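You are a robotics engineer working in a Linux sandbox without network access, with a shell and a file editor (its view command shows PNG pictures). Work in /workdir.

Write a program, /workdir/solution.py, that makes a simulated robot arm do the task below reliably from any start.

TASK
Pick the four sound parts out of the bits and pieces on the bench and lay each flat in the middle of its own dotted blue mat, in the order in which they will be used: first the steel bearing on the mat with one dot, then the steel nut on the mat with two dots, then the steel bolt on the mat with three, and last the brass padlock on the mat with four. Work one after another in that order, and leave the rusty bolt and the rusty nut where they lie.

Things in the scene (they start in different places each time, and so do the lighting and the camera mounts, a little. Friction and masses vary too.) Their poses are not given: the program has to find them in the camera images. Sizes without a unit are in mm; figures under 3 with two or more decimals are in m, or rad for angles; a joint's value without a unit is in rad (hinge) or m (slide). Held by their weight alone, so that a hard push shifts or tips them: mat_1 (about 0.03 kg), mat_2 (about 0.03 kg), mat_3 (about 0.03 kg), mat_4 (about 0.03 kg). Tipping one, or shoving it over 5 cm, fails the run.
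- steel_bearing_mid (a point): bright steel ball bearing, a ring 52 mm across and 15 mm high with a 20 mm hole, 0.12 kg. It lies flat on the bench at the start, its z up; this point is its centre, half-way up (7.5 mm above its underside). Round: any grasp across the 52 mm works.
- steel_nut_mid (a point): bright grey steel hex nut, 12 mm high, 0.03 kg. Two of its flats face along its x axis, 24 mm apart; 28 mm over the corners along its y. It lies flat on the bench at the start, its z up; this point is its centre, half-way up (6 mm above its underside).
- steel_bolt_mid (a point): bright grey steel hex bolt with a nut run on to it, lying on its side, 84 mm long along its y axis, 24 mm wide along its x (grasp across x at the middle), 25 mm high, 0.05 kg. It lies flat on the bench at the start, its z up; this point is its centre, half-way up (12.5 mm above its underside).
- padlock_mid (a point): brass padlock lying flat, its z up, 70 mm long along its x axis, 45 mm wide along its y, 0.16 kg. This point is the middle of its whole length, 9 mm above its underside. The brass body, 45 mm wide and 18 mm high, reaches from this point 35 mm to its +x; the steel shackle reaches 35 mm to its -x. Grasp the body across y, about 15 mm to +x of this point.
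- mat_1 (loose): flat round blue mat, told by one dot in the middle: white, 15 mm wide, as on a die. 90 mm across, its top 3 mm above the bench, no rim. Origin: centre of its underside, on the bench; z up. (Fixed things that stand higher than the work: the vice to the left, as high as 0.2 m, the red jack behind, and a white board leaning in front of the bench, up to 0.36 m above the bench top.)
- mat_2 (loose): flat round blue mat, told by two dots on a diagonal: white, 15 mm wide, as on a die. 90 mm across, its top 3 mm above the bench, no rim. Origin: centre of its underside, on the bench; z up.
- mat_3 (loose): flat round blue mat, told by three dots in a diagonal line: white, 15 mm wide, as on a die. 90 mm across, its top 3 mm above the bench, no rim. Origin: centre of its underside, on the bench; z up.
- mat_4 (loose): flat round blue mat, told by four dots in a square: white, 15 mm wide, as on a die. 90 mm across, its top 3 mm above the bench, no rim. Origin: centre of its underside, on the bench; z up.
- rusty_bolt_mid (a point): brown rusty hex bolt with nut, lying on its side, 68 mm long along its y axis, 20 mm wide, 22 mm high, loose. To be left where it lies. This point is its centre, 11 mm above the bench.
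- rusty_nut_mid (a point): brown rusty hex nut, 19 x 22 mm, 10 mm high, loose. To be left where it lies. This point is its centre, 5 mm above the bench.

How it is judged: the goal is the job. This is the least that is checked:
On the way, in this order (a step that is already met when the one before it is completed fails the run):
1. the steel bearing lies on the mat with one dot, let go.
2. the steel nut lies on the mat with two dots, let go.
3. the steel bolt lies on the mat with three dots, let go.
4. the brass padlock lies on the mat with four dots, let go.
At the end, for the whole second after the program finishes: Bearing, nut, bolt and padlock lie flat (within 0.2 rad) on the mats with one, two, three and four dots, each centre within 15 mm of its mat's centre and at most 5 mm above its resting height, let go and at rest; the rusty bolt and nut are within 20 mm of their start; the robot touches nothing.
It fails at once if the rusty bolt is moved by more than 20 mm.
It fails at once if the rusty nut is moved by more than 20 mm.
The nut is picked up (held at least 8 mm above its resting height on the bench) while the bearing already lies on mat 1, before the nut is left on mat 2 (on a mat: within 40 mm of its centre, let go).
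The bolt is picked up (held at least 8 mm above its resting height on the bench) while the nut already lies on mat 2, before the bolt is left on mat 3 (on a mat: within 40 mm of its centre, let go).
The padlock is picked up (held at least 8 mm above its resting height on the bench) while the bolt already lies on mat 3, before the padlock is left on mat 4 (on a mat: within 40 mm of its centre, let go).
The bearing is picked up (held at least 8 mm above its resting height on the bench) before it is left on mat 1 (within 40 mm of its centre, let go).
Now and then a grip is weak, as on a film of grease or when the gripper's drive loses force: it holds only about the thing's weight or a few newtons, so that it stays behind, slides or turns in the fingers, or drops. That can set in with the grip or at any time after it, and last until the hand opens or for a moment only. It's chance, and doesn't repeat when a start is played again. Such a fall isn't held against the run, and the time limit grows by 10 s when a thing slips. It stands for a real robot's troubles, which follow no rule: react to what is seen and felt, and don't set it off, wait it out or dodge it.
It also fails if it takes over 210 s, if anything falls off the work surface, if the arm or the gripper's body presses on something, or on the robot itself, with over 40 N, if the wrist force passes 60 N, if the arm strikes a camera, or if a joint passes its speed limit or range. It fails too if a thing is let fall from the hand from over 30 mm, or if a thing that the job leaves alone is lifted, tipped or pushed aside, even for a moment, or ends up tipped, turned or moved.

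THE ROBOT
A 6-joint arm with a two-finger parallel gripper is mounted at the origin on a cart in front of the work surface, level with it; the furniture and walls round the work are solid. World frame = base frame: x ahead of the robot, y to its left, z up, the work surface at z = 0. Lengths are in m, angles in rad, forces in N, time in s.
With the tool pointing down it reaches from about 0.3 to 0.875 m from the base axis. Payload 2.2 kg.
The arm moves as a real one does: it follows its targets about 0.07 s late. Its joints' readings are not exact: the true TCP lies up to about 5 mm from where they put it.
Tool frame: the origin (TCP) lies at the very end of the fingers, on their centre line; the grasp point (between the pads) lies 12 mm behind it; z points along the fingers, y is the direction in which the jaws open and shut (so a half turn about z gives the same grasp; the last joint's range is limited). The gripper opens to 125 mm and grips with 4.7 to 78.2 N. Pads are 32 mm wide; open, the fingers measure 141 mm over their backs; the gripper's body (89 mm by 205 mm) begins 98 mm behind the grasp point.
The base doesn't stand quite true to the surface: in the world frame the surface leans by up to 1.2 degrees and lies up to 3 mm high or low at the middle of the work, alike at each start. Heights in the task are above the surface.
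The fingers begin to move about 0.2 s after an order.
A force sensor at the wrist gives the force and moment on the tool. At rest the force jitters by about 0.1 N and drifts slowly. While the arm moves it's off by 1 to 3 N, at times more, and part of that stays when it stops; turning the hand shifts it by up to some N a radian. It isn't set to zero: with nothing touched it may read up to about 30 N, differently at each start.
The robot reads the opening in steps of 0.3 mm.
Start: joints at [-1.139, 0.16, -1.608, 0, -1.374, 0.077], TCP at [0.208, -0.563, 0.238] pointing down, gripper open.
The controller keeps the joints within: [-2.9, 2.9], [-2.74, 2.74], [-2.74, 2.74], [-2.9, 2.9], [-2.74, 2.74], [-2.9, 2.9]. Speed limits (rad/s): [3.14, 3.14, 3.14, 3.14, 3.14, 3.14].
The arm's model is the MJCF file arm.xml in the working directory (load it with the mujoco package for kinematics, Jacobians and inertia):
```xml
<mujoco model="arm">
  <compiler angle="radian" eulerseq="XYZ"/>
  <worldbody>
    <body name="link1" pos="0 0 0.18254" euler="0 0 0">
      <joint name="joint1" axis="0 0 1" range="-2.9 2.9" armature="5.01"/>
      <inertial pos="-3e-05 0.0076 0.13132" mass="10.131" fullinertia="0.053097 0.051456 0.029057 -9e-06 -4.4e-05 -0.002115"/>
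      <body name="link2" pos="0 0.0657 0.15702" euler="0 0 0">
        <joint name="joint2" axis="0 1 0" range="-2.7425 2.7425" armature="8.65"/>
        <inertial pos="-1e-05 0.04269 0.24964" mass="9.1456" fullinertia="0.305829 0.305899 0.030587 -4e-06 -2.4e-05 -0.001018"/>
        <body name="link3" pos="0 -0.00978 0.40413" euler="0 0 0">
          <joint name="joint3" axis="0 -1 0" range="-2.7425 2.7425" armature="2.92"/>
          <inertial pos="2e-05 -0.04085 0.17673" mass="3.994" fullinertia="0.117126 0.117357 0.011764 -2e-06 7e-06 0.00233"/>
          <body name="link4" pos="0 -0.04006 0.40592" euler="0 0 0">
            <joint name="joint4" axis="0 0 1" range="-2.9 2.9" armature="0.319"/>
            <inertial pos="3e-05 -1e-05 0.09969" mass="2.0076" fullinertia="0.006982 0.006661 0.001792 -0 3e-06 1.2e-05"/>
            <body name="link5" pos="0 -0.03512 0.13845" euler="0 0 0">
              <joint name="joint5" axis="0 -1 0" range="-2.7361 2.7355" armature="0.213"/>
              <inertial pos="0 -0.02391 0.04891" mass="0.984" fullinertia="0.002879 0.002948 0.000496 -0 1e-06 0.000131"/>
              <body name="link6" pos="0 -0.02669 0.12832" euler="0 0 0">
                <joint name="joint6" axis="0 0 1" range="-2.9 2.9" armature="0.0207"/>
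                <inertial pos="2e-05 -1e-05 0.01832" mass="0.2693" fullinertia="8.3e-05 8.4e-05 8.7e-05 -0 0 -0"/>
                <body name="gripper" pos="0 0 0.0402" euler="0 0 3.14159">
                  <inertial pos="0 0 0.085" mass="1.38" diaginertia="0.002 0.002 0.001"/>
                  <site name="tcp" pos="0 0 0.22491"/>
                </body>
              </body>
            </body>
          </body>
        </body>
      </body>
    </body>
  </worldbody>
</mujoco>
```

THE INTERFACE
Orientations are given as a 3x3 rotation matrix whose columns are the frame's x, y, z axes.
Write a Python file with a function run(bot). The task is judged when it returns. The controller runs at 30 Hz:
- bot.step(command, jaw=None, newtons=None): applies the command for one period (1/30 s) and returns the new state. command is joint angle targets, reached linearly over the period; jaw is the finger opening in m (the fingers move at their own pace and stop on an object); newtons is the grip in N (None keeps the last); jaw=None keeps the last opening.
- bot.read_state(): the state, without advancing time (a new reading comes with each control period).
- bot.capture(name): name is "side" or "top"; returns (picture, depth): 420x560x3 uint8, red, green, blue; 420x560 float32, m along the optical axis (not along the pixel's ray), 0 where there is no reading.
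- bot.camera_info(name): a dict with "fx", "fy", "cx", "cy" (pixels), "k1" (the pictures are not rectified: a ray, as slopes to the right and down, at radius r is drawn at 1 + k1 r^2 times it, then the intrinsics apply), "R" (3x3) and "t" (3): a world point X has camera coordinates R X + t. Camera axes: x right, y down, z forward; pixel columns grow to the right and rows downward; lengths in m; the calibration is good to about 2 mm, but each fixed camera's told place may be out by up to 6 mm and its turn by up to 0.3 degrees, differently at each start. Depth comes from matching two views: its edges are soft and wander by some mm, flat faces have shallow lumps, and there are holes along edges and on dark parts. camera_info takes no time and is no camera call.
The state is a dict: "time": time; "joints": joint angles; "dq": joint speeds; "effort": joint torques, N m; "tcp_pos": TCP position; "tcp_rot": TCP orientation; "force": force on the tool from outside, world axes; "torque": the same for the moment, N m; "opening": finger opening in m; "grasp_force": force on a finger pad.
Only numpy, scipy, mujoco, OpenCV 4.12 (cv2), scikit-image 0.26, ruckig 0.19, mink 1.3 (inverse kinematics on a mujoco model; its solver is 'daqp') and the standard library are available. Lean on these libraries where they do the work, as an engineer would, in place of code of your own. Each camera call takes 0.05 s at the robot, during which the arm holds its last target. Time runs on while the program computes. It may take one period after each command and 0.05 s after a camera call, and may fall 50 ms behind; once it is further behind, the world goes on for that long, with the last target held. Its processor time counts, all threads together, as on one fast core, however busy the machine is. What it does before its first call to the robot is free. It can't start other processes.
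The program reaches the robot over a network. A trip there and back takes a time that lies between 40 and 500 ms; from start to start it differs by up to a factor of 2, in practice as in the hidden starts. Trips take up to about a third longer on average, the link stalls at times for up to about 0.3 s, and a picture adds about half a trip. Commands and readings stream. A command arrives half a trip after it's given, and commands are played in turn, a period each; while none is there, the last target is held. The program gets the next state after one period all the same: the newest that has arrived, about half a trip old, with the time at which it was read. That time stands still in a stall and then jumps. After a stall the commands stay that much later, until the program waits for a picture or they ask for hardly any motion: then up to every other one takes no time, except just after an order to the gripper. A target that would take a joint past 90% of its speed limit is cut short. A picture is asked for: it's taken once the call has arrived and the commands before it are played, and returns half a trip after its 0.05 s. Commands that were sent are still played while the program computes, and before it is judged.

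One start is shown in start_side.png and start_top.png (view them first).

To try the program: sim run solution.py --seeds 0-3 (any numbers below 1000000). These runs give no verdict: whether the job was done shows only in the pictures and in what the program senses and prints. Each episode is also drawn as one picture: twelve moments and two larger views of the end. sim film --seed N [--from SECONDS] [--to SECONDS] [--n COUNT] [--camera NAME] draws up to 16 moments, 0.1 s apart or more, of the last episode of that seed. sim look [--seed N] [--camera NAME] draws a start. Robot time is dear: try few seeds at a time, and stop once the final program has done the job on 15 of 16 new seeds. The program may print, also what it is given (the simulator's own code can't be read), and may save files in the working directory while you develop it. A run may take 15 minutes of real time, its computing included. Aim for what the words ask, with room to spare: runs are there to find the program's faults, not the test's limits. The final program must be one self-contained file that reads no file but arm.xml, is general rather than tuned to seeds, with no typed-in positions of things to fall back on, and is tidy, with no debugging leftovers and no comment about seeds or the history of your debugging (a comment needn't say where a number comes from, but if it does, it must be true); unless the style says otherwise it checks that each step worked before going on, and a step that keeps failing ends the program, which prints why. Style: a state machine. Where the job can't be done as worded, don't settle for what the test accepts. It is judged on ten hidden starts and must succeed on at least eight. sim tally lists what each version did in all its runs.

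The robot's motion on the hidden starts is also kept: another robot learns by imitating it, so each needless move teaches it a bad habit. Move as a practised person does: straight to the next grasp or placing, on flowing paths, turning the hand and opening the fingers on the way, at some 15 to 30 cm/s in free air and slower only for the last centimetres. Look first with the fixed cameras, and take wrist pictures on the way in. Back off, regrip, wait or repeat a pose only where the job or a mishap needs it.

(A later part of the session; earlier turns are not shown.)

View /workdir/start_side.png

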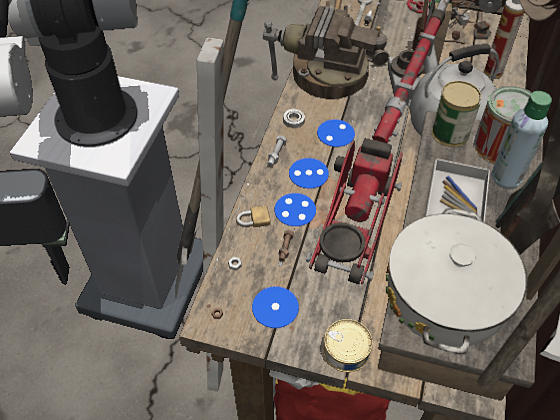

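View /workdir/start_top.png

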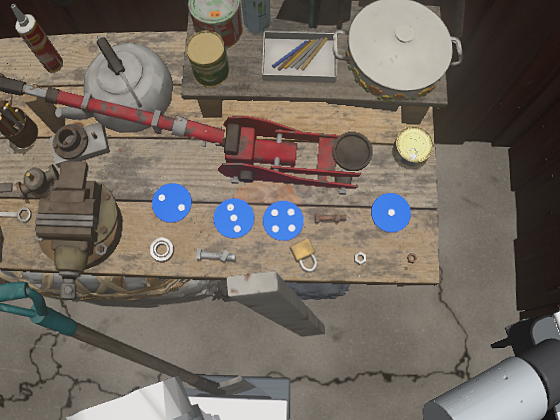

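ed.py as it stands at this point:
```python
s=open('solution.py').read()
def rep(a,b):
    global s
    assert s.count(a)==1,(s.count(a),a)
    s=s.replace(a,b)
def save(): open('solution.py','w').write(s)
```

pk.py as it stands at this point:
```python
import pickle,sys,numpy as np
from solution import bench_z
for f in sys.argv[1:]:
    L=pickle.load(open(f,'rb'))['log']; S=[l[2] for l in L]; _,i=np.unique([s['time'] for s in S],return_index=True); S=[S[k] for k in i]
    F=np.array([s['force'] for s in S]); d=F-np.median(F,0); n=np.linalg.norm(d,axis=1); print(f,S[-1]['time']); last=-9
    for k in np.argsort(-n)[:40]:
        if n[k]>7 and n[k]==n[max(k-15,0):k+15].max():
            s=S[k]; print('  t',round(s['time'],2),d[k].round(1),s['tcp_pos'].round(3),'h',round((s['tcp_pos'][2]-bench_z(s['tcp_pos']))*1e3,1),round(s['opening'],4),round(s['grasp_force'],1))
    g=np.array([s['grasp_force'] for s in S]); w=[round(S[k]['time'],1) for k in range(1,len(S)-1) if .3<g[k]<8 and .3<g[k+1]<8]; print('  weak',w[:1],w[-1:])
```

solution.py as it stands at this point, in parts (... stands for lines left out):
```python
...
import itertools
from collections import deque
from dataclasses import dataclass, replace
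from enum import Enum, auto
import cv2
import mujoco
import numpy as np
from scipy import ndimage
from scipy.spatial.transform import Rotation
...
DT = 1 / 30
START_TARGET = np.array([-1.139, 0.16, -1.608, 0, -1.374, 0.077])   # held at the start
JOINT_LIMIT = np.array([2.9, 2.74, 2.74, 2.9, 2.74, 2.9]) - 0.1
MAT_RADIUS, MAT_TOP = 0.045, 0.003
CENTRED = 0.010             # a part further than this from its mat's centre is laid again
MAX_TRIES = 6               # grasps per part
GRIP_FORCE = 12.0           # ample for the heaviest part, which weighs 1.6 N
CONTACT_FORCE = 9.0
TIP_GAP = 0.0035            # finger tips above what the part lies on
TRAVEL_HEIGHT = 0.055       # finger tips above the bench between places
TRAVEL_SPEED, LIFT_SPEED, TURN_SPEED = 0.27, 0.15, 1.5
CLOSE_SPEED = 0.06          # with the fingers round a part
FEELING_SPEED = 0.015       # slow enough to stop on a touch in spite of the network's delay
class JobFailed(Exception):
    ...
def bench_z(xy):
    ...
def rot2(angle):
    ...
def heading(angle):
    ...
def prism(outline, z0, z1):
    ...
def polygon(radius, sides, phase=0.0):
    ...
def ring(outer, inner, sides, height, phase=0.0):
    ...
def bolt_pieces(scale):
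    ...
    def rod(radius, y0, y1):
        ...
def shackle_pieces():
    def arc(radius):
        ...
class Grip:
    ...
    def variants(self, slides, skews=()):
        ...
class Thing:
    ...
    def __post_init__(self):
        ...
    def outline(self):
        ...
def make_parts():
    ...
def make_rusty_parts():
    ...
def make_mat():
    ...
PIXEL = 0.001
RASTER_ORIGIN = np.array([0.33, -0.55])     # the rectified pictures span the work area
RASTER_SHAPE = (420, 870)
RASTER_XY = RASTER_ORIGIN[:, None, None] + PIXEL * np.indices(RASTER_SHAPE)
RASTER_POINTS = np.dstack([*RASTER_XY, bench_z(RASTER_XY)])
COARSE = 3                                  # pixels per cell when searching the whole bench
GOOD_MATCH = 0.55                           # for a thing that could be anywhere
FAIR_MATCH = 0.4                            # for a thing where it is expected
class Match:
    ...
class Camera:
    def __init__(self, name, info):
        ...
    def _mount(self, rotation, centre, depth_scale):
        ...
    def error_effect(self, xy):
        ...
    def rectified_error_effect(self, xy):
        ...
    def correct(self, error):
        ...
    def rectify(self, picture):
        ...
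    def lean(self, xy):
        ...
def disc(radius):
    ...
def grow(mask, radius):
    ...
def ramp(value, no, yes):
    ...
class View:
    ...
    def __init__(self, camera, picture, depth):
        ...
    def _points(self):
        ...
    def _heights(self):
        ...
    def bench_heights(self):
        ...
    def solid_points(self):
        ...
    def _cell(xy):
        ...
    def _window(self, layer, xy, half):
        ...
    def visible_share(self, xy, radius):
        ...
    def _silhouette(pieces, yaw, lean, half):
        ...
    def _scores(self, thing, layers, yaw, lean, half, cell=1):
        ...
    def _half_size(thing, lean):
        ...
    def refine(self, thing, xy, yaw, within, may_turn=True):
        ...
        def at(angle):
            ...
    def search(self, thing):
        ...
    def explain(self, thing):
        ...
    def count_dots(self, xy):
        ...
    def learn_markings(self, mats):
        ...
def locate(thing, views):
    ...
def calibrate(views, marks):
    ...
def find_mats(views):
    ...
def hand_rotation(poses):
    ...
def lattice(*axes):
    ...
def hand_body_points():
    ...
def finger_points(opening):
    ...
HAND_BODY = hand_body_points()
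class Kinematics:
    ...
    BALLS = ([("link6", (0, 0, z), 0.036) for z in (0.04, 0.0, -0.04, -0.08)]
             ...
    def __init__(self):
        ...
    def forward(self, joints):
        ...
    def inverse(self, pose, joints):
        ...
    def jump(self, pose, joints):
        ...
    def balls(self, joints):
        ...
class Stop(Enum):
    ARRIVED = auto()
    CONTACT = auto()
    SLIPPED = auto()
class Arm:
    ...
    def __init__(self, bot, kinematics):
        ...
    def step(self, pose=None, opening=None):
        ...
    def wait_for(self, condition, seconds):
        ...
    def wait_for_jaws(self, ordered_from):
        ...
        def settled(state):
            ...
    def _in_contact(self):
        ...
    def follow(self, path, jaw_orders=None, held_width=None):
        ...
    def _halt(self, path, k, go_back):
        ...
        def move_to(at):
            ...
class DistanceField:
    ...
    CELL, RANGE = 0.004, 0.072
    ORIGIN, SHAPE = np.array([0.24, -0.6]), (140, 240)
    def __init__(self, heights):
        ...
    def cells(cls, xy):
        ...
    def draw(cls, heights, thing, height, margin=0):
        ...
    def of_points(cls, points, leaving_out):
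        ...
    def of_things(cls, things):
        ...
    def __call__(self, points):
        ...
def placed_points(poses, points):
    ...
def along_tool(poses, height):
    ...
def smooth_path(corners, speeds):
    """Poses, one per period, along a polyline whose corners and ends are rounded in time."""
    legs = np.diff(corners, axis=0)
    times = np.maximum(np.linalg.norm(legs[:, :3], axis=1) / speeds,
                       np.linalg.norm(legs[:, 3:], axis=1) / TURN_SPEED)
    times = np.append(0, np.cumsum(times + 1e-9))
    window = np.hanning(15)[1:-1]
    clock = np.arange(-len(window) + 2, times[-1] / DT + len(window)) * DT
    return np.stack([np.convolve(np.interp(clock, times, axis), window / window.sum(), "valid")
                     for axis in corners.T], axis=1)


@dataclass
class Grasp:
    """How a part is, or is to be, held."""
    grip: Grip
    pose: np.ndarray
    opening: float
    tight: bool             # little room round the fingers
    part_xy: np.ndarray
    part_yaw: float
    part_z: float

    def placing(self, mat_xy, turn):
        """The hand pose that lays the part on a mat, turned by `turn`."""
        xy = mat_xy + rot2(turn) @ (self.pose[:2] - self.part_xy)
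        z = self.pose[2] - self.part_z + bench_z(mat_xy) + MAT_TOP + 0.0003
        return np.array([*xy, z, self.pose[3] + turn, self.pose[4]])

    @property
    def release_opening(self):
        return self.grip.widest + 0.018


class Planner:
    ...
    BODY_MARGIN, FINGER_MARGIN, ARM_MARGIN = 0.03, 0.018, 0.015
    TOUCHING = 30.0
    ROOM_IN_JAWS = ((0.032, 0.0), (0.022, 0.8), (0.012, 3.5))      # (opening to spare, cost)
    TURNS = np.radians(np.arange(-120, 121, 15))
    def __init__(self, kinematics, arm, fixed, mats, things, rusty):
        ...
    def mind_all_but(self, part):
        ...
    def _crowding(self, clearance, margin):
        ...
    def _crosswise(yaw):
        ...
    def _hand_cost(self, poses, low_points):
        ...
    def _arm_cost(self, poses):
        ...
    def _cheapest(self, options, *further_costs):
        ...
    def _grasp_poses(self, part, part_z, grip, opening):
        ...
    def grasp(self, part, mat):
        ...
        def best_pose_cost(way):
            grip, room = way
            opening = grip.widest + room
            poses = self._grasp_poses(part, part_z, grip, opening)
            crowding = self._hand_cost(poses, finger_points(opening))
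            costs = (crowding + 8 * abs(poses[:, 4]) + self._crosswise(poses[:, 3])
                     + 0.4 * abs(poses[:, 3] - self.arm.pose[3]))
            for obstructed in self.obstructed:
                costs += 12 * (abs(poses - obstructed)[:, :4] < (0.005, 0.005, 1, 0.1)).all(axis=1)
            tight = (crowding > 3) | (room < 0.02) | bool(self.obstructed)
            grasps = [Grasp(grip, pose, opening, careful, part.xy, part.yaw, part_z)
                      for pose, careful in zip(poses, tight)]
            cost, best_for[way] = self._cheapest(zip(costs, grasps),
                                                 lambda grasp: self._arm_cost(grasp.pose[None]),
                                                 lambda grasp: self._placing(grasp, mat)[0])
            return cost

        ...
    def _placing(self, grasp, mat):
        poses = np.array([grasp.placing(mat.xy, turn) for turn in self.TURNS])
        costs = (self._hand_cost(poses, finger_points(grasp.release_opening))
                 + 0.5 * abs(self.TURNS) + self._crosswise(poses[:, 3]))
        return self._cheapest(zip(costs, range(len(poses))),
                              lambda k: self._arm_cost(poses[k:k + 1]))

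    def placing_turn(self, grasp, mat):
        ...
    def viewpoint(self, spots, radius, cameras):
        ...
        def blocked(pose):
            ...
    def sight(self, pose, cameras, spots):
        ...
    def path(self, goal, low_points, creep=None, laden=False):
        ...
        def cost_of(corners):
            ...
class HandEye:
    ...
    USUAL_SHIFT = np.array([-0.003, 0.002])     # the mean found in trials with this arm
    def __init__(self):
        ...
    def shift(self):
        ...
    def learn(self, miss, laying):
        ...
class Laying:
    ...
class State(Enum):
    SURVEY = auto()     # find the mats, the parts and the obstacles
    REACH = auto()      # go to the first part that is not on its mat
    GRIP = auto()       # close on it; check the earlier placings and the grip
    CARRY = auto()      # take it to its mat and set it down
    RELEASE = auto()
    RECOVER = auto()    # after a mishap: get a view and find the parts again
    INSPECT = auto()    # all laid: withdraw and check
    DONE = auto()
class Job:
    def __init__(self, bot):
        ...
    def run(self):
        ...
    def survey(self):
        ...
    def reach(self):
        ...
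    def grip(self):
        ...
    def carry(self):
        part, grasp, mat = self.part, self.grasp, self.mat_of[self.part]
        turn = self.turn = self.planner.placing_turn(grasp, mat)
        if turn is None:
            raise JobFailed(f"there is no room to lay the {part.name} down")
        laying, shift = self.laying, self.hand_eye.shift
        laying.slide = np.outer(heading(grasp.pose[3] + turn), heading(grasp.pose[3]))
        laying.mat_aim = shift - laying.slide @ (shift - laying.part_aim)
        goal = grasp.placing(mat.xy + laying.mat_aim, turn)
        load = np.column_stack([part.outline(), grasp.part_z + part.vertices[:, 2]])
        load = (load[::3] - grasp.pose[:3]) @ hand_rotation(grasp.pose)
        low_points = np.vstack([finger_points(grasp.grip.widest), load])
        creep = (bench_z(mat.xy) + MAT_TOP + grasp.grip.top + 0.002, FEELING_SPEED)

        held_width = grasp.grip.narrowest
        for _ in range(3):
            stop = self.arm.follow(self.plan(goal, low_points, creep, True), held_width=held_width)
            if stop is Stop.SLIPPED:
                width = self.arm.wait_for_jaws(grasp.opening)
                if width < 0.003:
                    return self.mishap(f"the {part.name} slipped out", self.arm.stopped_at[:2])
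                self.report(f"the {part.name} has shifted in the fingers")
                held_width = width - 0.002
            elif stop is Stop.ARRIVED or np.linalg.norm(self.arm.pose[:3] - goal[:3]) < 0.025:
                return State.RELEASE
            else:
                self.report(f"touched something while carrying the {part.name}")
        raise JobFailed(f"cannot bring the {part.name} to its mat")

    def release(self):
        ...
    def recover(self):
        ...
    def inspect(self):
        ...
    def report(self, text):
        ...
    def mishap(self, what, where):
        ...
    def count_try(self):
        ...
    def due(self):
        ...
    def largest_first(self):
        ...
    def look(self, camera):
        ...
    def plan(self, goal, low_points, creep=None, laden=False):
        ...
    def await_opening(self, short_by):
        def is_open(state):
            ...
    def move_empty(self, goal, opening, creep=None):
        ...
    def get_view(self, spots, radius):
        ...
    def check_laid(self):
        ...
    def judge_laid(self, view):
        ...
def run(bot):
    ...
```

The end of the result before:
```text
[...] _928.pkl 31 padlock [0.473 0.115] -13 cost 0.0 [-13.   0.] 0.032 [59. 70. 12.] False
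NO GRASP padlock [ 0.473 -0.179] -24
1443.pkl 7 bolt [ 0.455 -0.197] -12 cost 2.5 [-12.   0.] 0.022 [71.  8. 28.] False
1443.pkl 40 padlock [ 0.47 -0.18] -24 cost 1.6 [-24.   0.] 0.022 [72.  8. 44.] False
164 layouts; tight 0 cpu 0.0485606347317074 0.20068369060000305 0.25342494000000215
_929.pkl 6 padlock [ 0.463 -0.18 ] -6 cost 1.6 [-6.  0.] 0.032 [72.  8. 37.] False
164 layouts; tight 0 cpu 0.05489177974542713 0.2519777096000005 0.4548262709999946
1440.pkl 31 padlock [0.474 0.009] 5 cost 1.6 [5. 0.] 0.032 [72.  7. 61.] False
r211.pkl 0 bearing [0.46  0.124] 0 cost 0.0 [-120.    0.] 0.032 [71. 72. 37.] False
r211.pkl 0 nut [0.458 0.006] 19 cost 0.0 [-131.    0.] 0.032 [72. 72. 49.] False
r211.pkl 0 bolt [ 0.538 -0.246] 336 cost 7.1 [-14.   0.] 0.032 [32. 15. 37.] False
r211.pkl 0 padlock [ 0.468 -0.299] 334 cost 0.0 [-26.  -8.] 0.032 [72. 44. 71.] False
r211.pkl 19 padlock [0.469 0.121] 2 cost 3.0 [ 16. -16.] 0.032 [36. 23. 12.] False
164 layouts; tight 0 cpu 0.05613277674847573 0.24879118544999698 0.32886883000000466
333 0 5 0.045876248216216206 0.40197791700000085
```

```bash
cd /workdir; python - <<'E'
from ed import *
rep('''    """How a part is, or is to be, held."""
    grip: Grip
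''','''    """How a part is, or is to be, held."""
    part: Thing
    grip: Grip
''')
rep('''    @property
    def release_opening''','''    def load_points(self):
        """Points on the held part, in the tool frame."""
        vertices = self.part.vertices[::3]
        points = np.column_stack([self.part_xy + vertices[:, :2] @ rot2(self.part_yaw).T,
                                  self.part_z + vertices[:, 2]])
        return (points - self.pose[:3]) @ hand_rotation(self.pose)

    @property
    def release_opening''')
rep("Grasp(grip, pose, opening, careful,","Grasp(part, grip, pose, opening, careful,")
rep('''        costs = (self._hand_cost(poses, finger_points(grasp.release_opening))
                 + 0.5 * abs(self.TURNS) + self._crosswise(poses[:, 3]))
''','''        room_left = self.loose(placed_points(poses, grasp.load_points())).min(axis=1)
        costs = (self._hand_cost(poses, finger_points(grasp.release_opening))
                 + 5 * np.clip(1 - room_left / 0.035, 0, 1) ** 2     # for grasping its neighbours
                 + 0.5 * abs(self.TURNS) + self._crosswise(poses[:, 3]))
''')
rep('''        load = np.column_stack([part.outline(), grasp.part_z + part.vertices[:, 2]])
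        load = (load[::3] - grasp.pose[:3]) @ hand_rotation(grasp.pose)
        low_points = np.vstack([finger_points(grasp.grip.widest), load])
''','''        low_points = np.vstack([finger_points(grasp.grip.widest), grasp.load_points()])
''')
save()
E
awk 'length>100{print FNR}' solution.py
for i in 0 1 2 3; do OMP_NUM_THREADS=1 python mc.py $i > pl$i.txt 2>&1 & done; wait; cat pl?.txt; python mkdev.py; sim run dev.py --seeds 211; python pk.py logs/*
```

```text
_933.pkl 19 padlock [ 0.466 -0.181] -27 cost 0.0 [-27.   0.] 0.012 [72. 11. 46.] True
_933.pkl 27 padlock [0.454 0.123] -8 cost 0.0 [-8.  0.] 0.032 [45. 72. 11.] True
1441.pkl 2 bolt [ 0.541 -0.24 ] 7 cost 0.0 [-83. -16.] 0.032 [20. 44. 11.] True
164 layouts; tight 3 cpu 0.059077341882621925 0.32601024034999915 0.595083982999995
_928.pkl 27 bolt [ 0.538 -0.25 ] -29 cost 7.1 [-18.   0.] 0.032 [26.  8. 35.] False
_928.pkl 31 padlock [0.473 0.115] -13 cost 0.0 [-13.   0.] 0.032 [59. 70. 12.] False
1335.pkl 13 padlock [ 0.473 -0.179] -24 cost 0.0 [-24.   0.] 0.012 [72.  3. 52.] True
1443.pkl 7 bolt [ 0.455 -0.197] -12 cost 2.5 [-12.   0.] 0.022 [71.  8. 28.] False
1443.pkl 40 padlock [ 0.47 -0.18] -24 cost 1.6 [-24.   0.] 0.022 [72.  8. 44.] False
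164 layouts; tight 1 cpu 0.05875973821798791 0.31253106934999897 1.2454286959999976
_929.pkl 6 padlock [ 0.463 -0.18 ] -6 cost 1.6 [-6.  0.] 0.032 [72.  8. 37.] False
164 layouts; tight 0 cpu 0.05815870250914631 0.27452119385000073 0.6168066970000012
r211.pkl 0 bearing [0.46  0.124] 0 cost 0.0 [-120.    0.] 0.032 [71. 72. 37.] False
r211.pkl 0 nut [0.458 0.006] 19 cost 0.0 [-131.    0.] 0.032 [72. 72. 49.] False
r211.pkl 0 bolt [ 0.538 -0.246] 336 cost 7.1 [-14.   0.] 0.032 [32. 15. 37.] False
r211.pkl 0 padlock [ 0.468 -0.299] 334 cost 0.0 [-26.  -8.] 0.032 [72. 44. 71.] False
r211.pkl 19 padlock [0.469 0.121] 2 cost 3.0 [ 16. -16.] 0.032 [36. 23. 12.] False
164 layouts; tight 0 cpu 0.06248376649847549 0.35718429940000024 0.4658857360000006
seed 211: ran (35.59 s, 0.53 s of it while the program computed)
  peaks (forces smoothed over 0.04 s; joint_speed as a share of its limit): {'wrist_N': 5.71, 'joint_speed': 0.5}
  printed:
       6.5 bearing at [0.46  0.122] yaw 0 hand [-120.    0.] c0.0 width 0.0513 F 12.0 shift [-3.  2.]
      10.4 s  laid the bearing
          judge bearing side score 0.87 vis 1.00 miss [-3.5 -2.7]
      13.9 s  the bearing is 4.4 mm off centre
       14.7 nut at [0.458 0.005] yaw 19 hand [-131.    0.] c0.0 width 0.0239 F 12.0 shift [-1.9  1.7]
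      17.6 s  laid the nut
       21.3 bolt at [ 0.538 -0.247] yaw 336 hand [-14.   0.] c7.1 width 0.0835 F 11.9 shift [-1.9  1.7]
      24.8 s  laid the bolt
          judge nut top score 0.71 vis 1.00 miss [ 5.4 -3.3]
      28.4 s  the nut is 6.3 mm off centre
          judge bolt top score 0.63 vis 1.00 miss [ 0.3 -2.6]
      28.4 s  the bolt is 2.6 mm off centre
       29.2 padlock at [ 0.468 -0.3  ] yaw 334 hand [-26.  -8.] c0.0 width 0.0451 F 11.9 shift [-4.2  2.4]
      31.8 s  laid the padlock
          judge padlock side score 0.68 vis 0.99 miss [-0.6 -2.3]
      33.4 s  the padlock is 2.3 mm off centre
      33.4 s  all four parts lie on their mats
    logs/30085_3098.pkl
seed 211 drawn, picture: /workdir/pics/film_56_211.png
1 run
logs/30085_3098.pkl 33.4083
  weak [] []
```

```bash
cd /workdir; for r in 300-303 304-307 308-311 312-315; do sim run solution.py --seeds $r | grep -v -e 'laid the' -e drawn -e printed | sed 's/peaks.*limit)://' ; done > final.txt; cat final.txt; sim tally | tail -1; python - <<'E'
import cv2,glob,numpy as np
ims=[]
for s in range(300,316):
    im=cv2.imread(sorted(glob.glob(f'pics/film_*_{s}.png'))[-1]); ims.append(cv2.resize(im[675+100:675+380,780:1050],None,fx=1.5,fy=1.5))
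cv2.imwrite('m.png',np.vstack([np.hstack(ims[i:i+4]) for i in range(0,16,4)]))
E
```

View /workdir/m.png

```text
seed 300: ran (31.99 s, 0.81 s of it while the program computed)
   {'wrist_N': 3.6, 'joint_speed': 0.6}
      10.9 s  the bearing is 3.6 mm off centre
      16.8 s  the nut is 1.5 mm off centre
      25.1 s  the bolt is 2.7 mm off centre
      30.1 s  the padlock is 2.3 mm off centre
      30.1 s  all four parts lie on their mats
seed 301: ran (36.99 s, 0.64 s of it while the program computed)
   {'wrist_N': 4.61, 'joint_speed': 0.57}
      11.4 s  the bearing is 2.4 mm off centre
      18.2 s  the nut is 0.6 mm off centre
      26.6 s  the padlock slipped out
      35.0 s  the bolt is 2.5 mm off centre
      35.0 s  the padlock is 2.3 mm off centre
      35.0 s  all four parts lie on their mats
seed 302: ran (31.72 s, 0.73 s of it while the program computed)
   {'wrist_N': 3.44, 'joint_speed': 0.4}
      10.9 s  the bearing is 4.4 mm off centre
      17.0 s  the nut is 1.5 mm off centre
      23.8 s  the bolt is 2.7 mm off centre
      29.8 s  the padlock is 2.8 mm off centre
      29.8 s  all four parts lie on their mats
seed 303: ran (39.5 s, 1.02 s of it while the program computed)
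   {'wrist_N': 6.23, 'joint_speed': 0.53}
      13.9 s  the bearing is 4.9 mm off centre
      20.7 s  the nut is 1.4 mm off centre
      27.3 s  the bolt is 7.5 mm off centre
      37.0 s  the padlock is 0.5 mm off centre
      37.0 s  all four parts lie on their mats
4 run
seed 304: ran (32.3 s, 0.87 s of it while the program computed)
   {'wrist_N': 7.02, 'joint_speed': 0.36}
      12.4 s  the bearing is 4.6 mm off centre
      19.0 s  the nut is 0.9 mm off centre
      25.4 s  the bolt is 2.7 mm off centre
      30.4 s  the padlock is 4.4 mm off centre
      30.4 s  all four parts lie on their mats
seed 305: ran (29.85 s, 0.54 s of it while the program computed)
   {'wrist_N': 3.43, 'joint_speed': 0.55}
       9.7 s  the bearing is 1.8 mm off centre
      15.4 s  the nut is 1.7 mm off centre
      22.5 s  the bolt is 2.3 mm off centre
      27.7 s  the padlock is 1.9 mm off centre
      27.7 s  all four parts lie on their mats
seed 306: ran (31.57 s, 0.87 s of it while the program computed)
   {'wrist_N': 6.13, 'joint_speed': 0.59}
      10.6 s  the bearing is 4.8 mm off centre
      16.4 s  the nut is 1.4 mm off centre
      23.7 s  the bolt is 1.7 mm off centre
      29.3 s  the padlock is 2.0 mm off centre
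      29.3 s  all four parts lie on their mats
seed 307: ran (30.85 s, 0.94 s of it while the program computed)
   {'wrist_N': 3.49, 'joint_speed': 0.54}
      10.9 s  the bearing is 6.8 mm off centre
      17.6 s  the nut is 1.8 mm off centre
      23.9 s  the bolt is 3.0 mm off centre
      28.7 s  the padlock is 1.3 mm off centre
      28.7 s  all four parts lie on their mats
4 run
seed 308: ran (30.25 s, 0.67 s of it while the program computed)
   {'wrist_N': 6.81, 'joint_speed': 0.47}
      17.0 s  the bearing is 3.3 mm off centre
      17.0 s  the nut is 4.3 mm off centre
      22.7 s  the bolt is 0.7 mm off centre
      28.4 s  the padlock is 4.4 mm off centre
      28.4 s  all four parts lie on their mats
seed 309: ran (33.42 s, 0.92 s of it while the program computed)
   {'wrist_N': 16.07, 'joint_speed': 0.26}
      18.3 s  the bearing is 3.8 mm off centre
      18.3 s  the nut is 8.3 mm off centre
      25.0 s  the bolt is 2.0 mm off centre
      31.4 s  the padlock is 3.7 mm off centre
      31.4 s  all four parts lie on their mats
seed 310: ran (32.66 s, 0.88 s of it while the program computed)
   {'wrist_N': 5.14, 'joint_speed': 0.5}
      11.5 s  the bearing is 5.7 mm off centre
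      18.5 s  the nut is 1.3 mm off centre
      26.4 s  the bolt is 4.3 mm off centre
      30.8 s  the padlock is 1.1 mm off centre
      30.8 s  all four parts lie on their mats
seed 311: ran (33.03 s, 0.92 s of it while the program computed)
   {'wrist_N': 3.99, 'joint_speed': 0.52}
      10.1 s  the bearing is 3.6 mm off centre
      17.4 s  the nut is 3.6 mm off centre
      25.1 s  the bolt is 8.2 mm off centre
      31.0 s  the padlock is 2.7 mm off centre
      31.0 s  all four parts lie on their mats
4 run
seed 312: ran (32.63 s, 2.01 s of it while the program computed)
   {'wrist_N': 6.22, 'joint_speed': 0.62}
      19.3 s  the bearing is 1.9 mm off centre
      19.3 s  the nut is 1.4 mm off centre
      25.9 s  the bolt is 4.4 mm off centre
      30.7 s  the padlock is 3.3 mm off centre
      30.7 s  all four parts lie on their mats
seed 313: ran (43.71 s, 1.73 s of it while the program computed)
   {'wrist_N': 6.36, 'joint_speed': 0.35}
       8.1 s  the bearing slipped out
      17.6 s  the bearing is 0.8 mm off centre
      25.1 s  the nut is 0.5 mm off centre
      33.0 s  the padlock slipped out
      41.7 s  the bolt is 2.1 mm off centre
      41.7 s  the padlock is 1.5 mm off centre
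      41.7 s  all four parts lie on their mats
seed 314: ran (32.12 s, 1.93 s of it while the program computed)
   {'wrist_N': 3.8, 'joint_speed': 0.41}
      13.1 s  the bearing is 2.3 mm off centre
      19.4 s  the nut is 1.7 mm off centre
      25.2 s  the bolt is 2.5 mm off centre
      30.2 s  the padlock is 1.7 mm off centre
      30.2 s  all four parts lie on their mats
seed 315: ran (40.73 s, 1.81 s of it while the program computed)
   {'wrist_N': 6.21, 'joint_speed': 0.5}
       7.5 s  the bearing slipped out
      18.4 s  the bearing is 4.7 mm off centre
      33.5 s  the nut is 1.5 mm off centre
      33.5 s  the bolt is 3.8 mm off centre
      38.5 s  the padlock is 1.8 mm off centre
      38.5 s  all four parts lie on their mats
4 run
version 15, solution.py as it stands: 16 runs, on seeds 300-315; peak wrist force 16 N, highest fall 0 mm, largest shift of a thing to be left alone 0 mm
```

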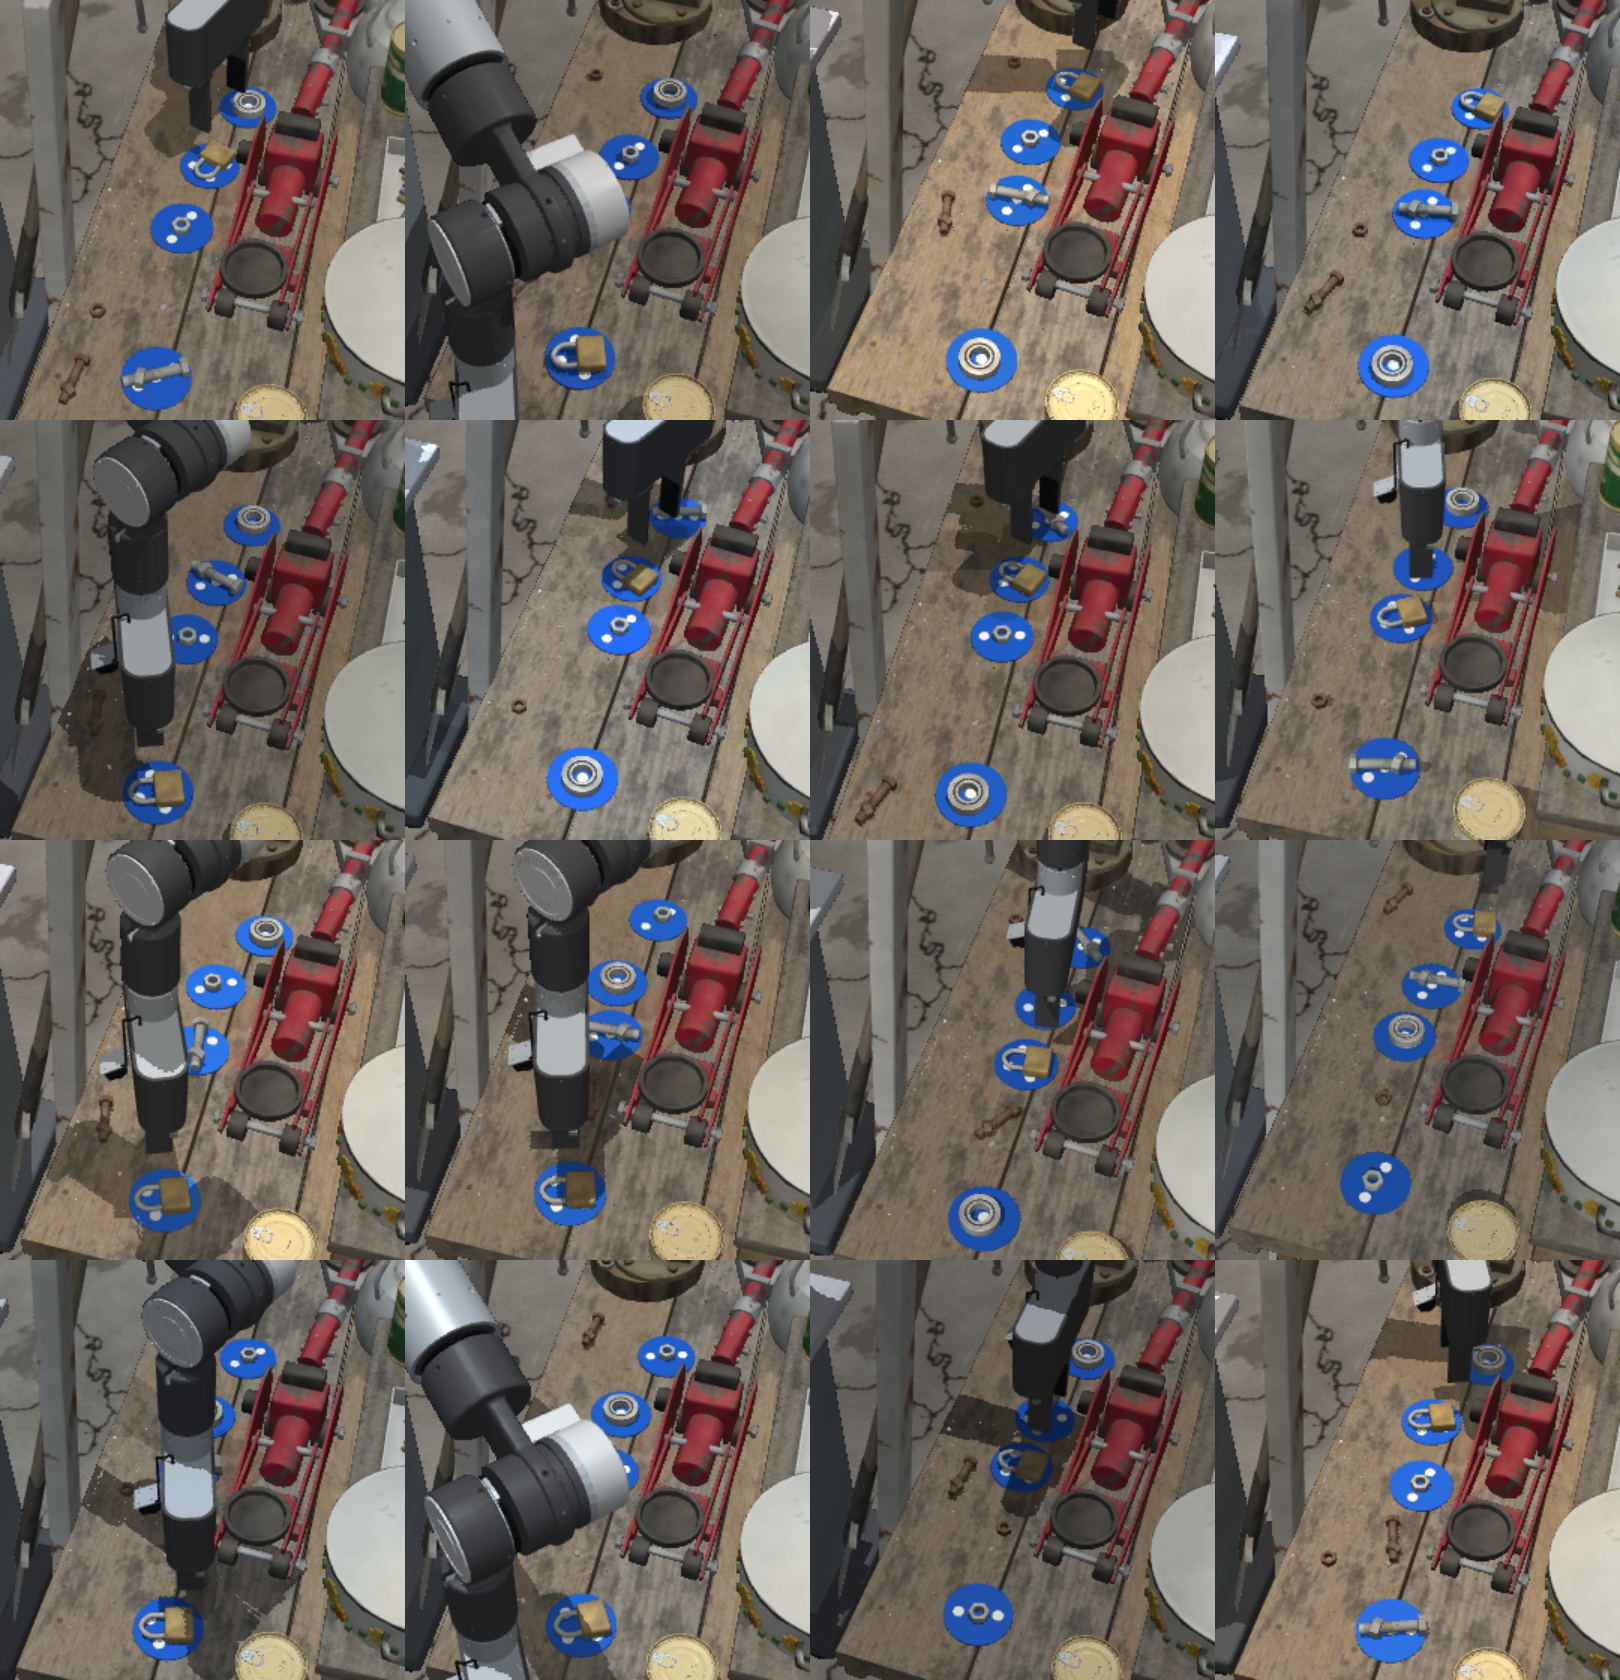

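```bash
cd /workdir; mkdir -p scratch; for f in *; do case $f in solution.py|arm.xml|start_*.png|pics|scratch) ;; *) mv "$f" scratch/;; esac; done; ls; grep -n -i -e seed -e debug -e pickle -e 'open(' solution.py; sim tally | tail -1
```

```text
arm.xml
pics
scratch
solution.py
start_side.png
start_top.png
1172:        def is_open(state):
1174:        if not is_open(self.arm.state) and not self.arm.wait_for(is_open, 3.0):
version 15, solution.py as it stands: 16 runs, on seeds 300-315; peak wrist force 16 N, highest fall 0 mm, largest shift of a thing to be left alone 0 mm
```

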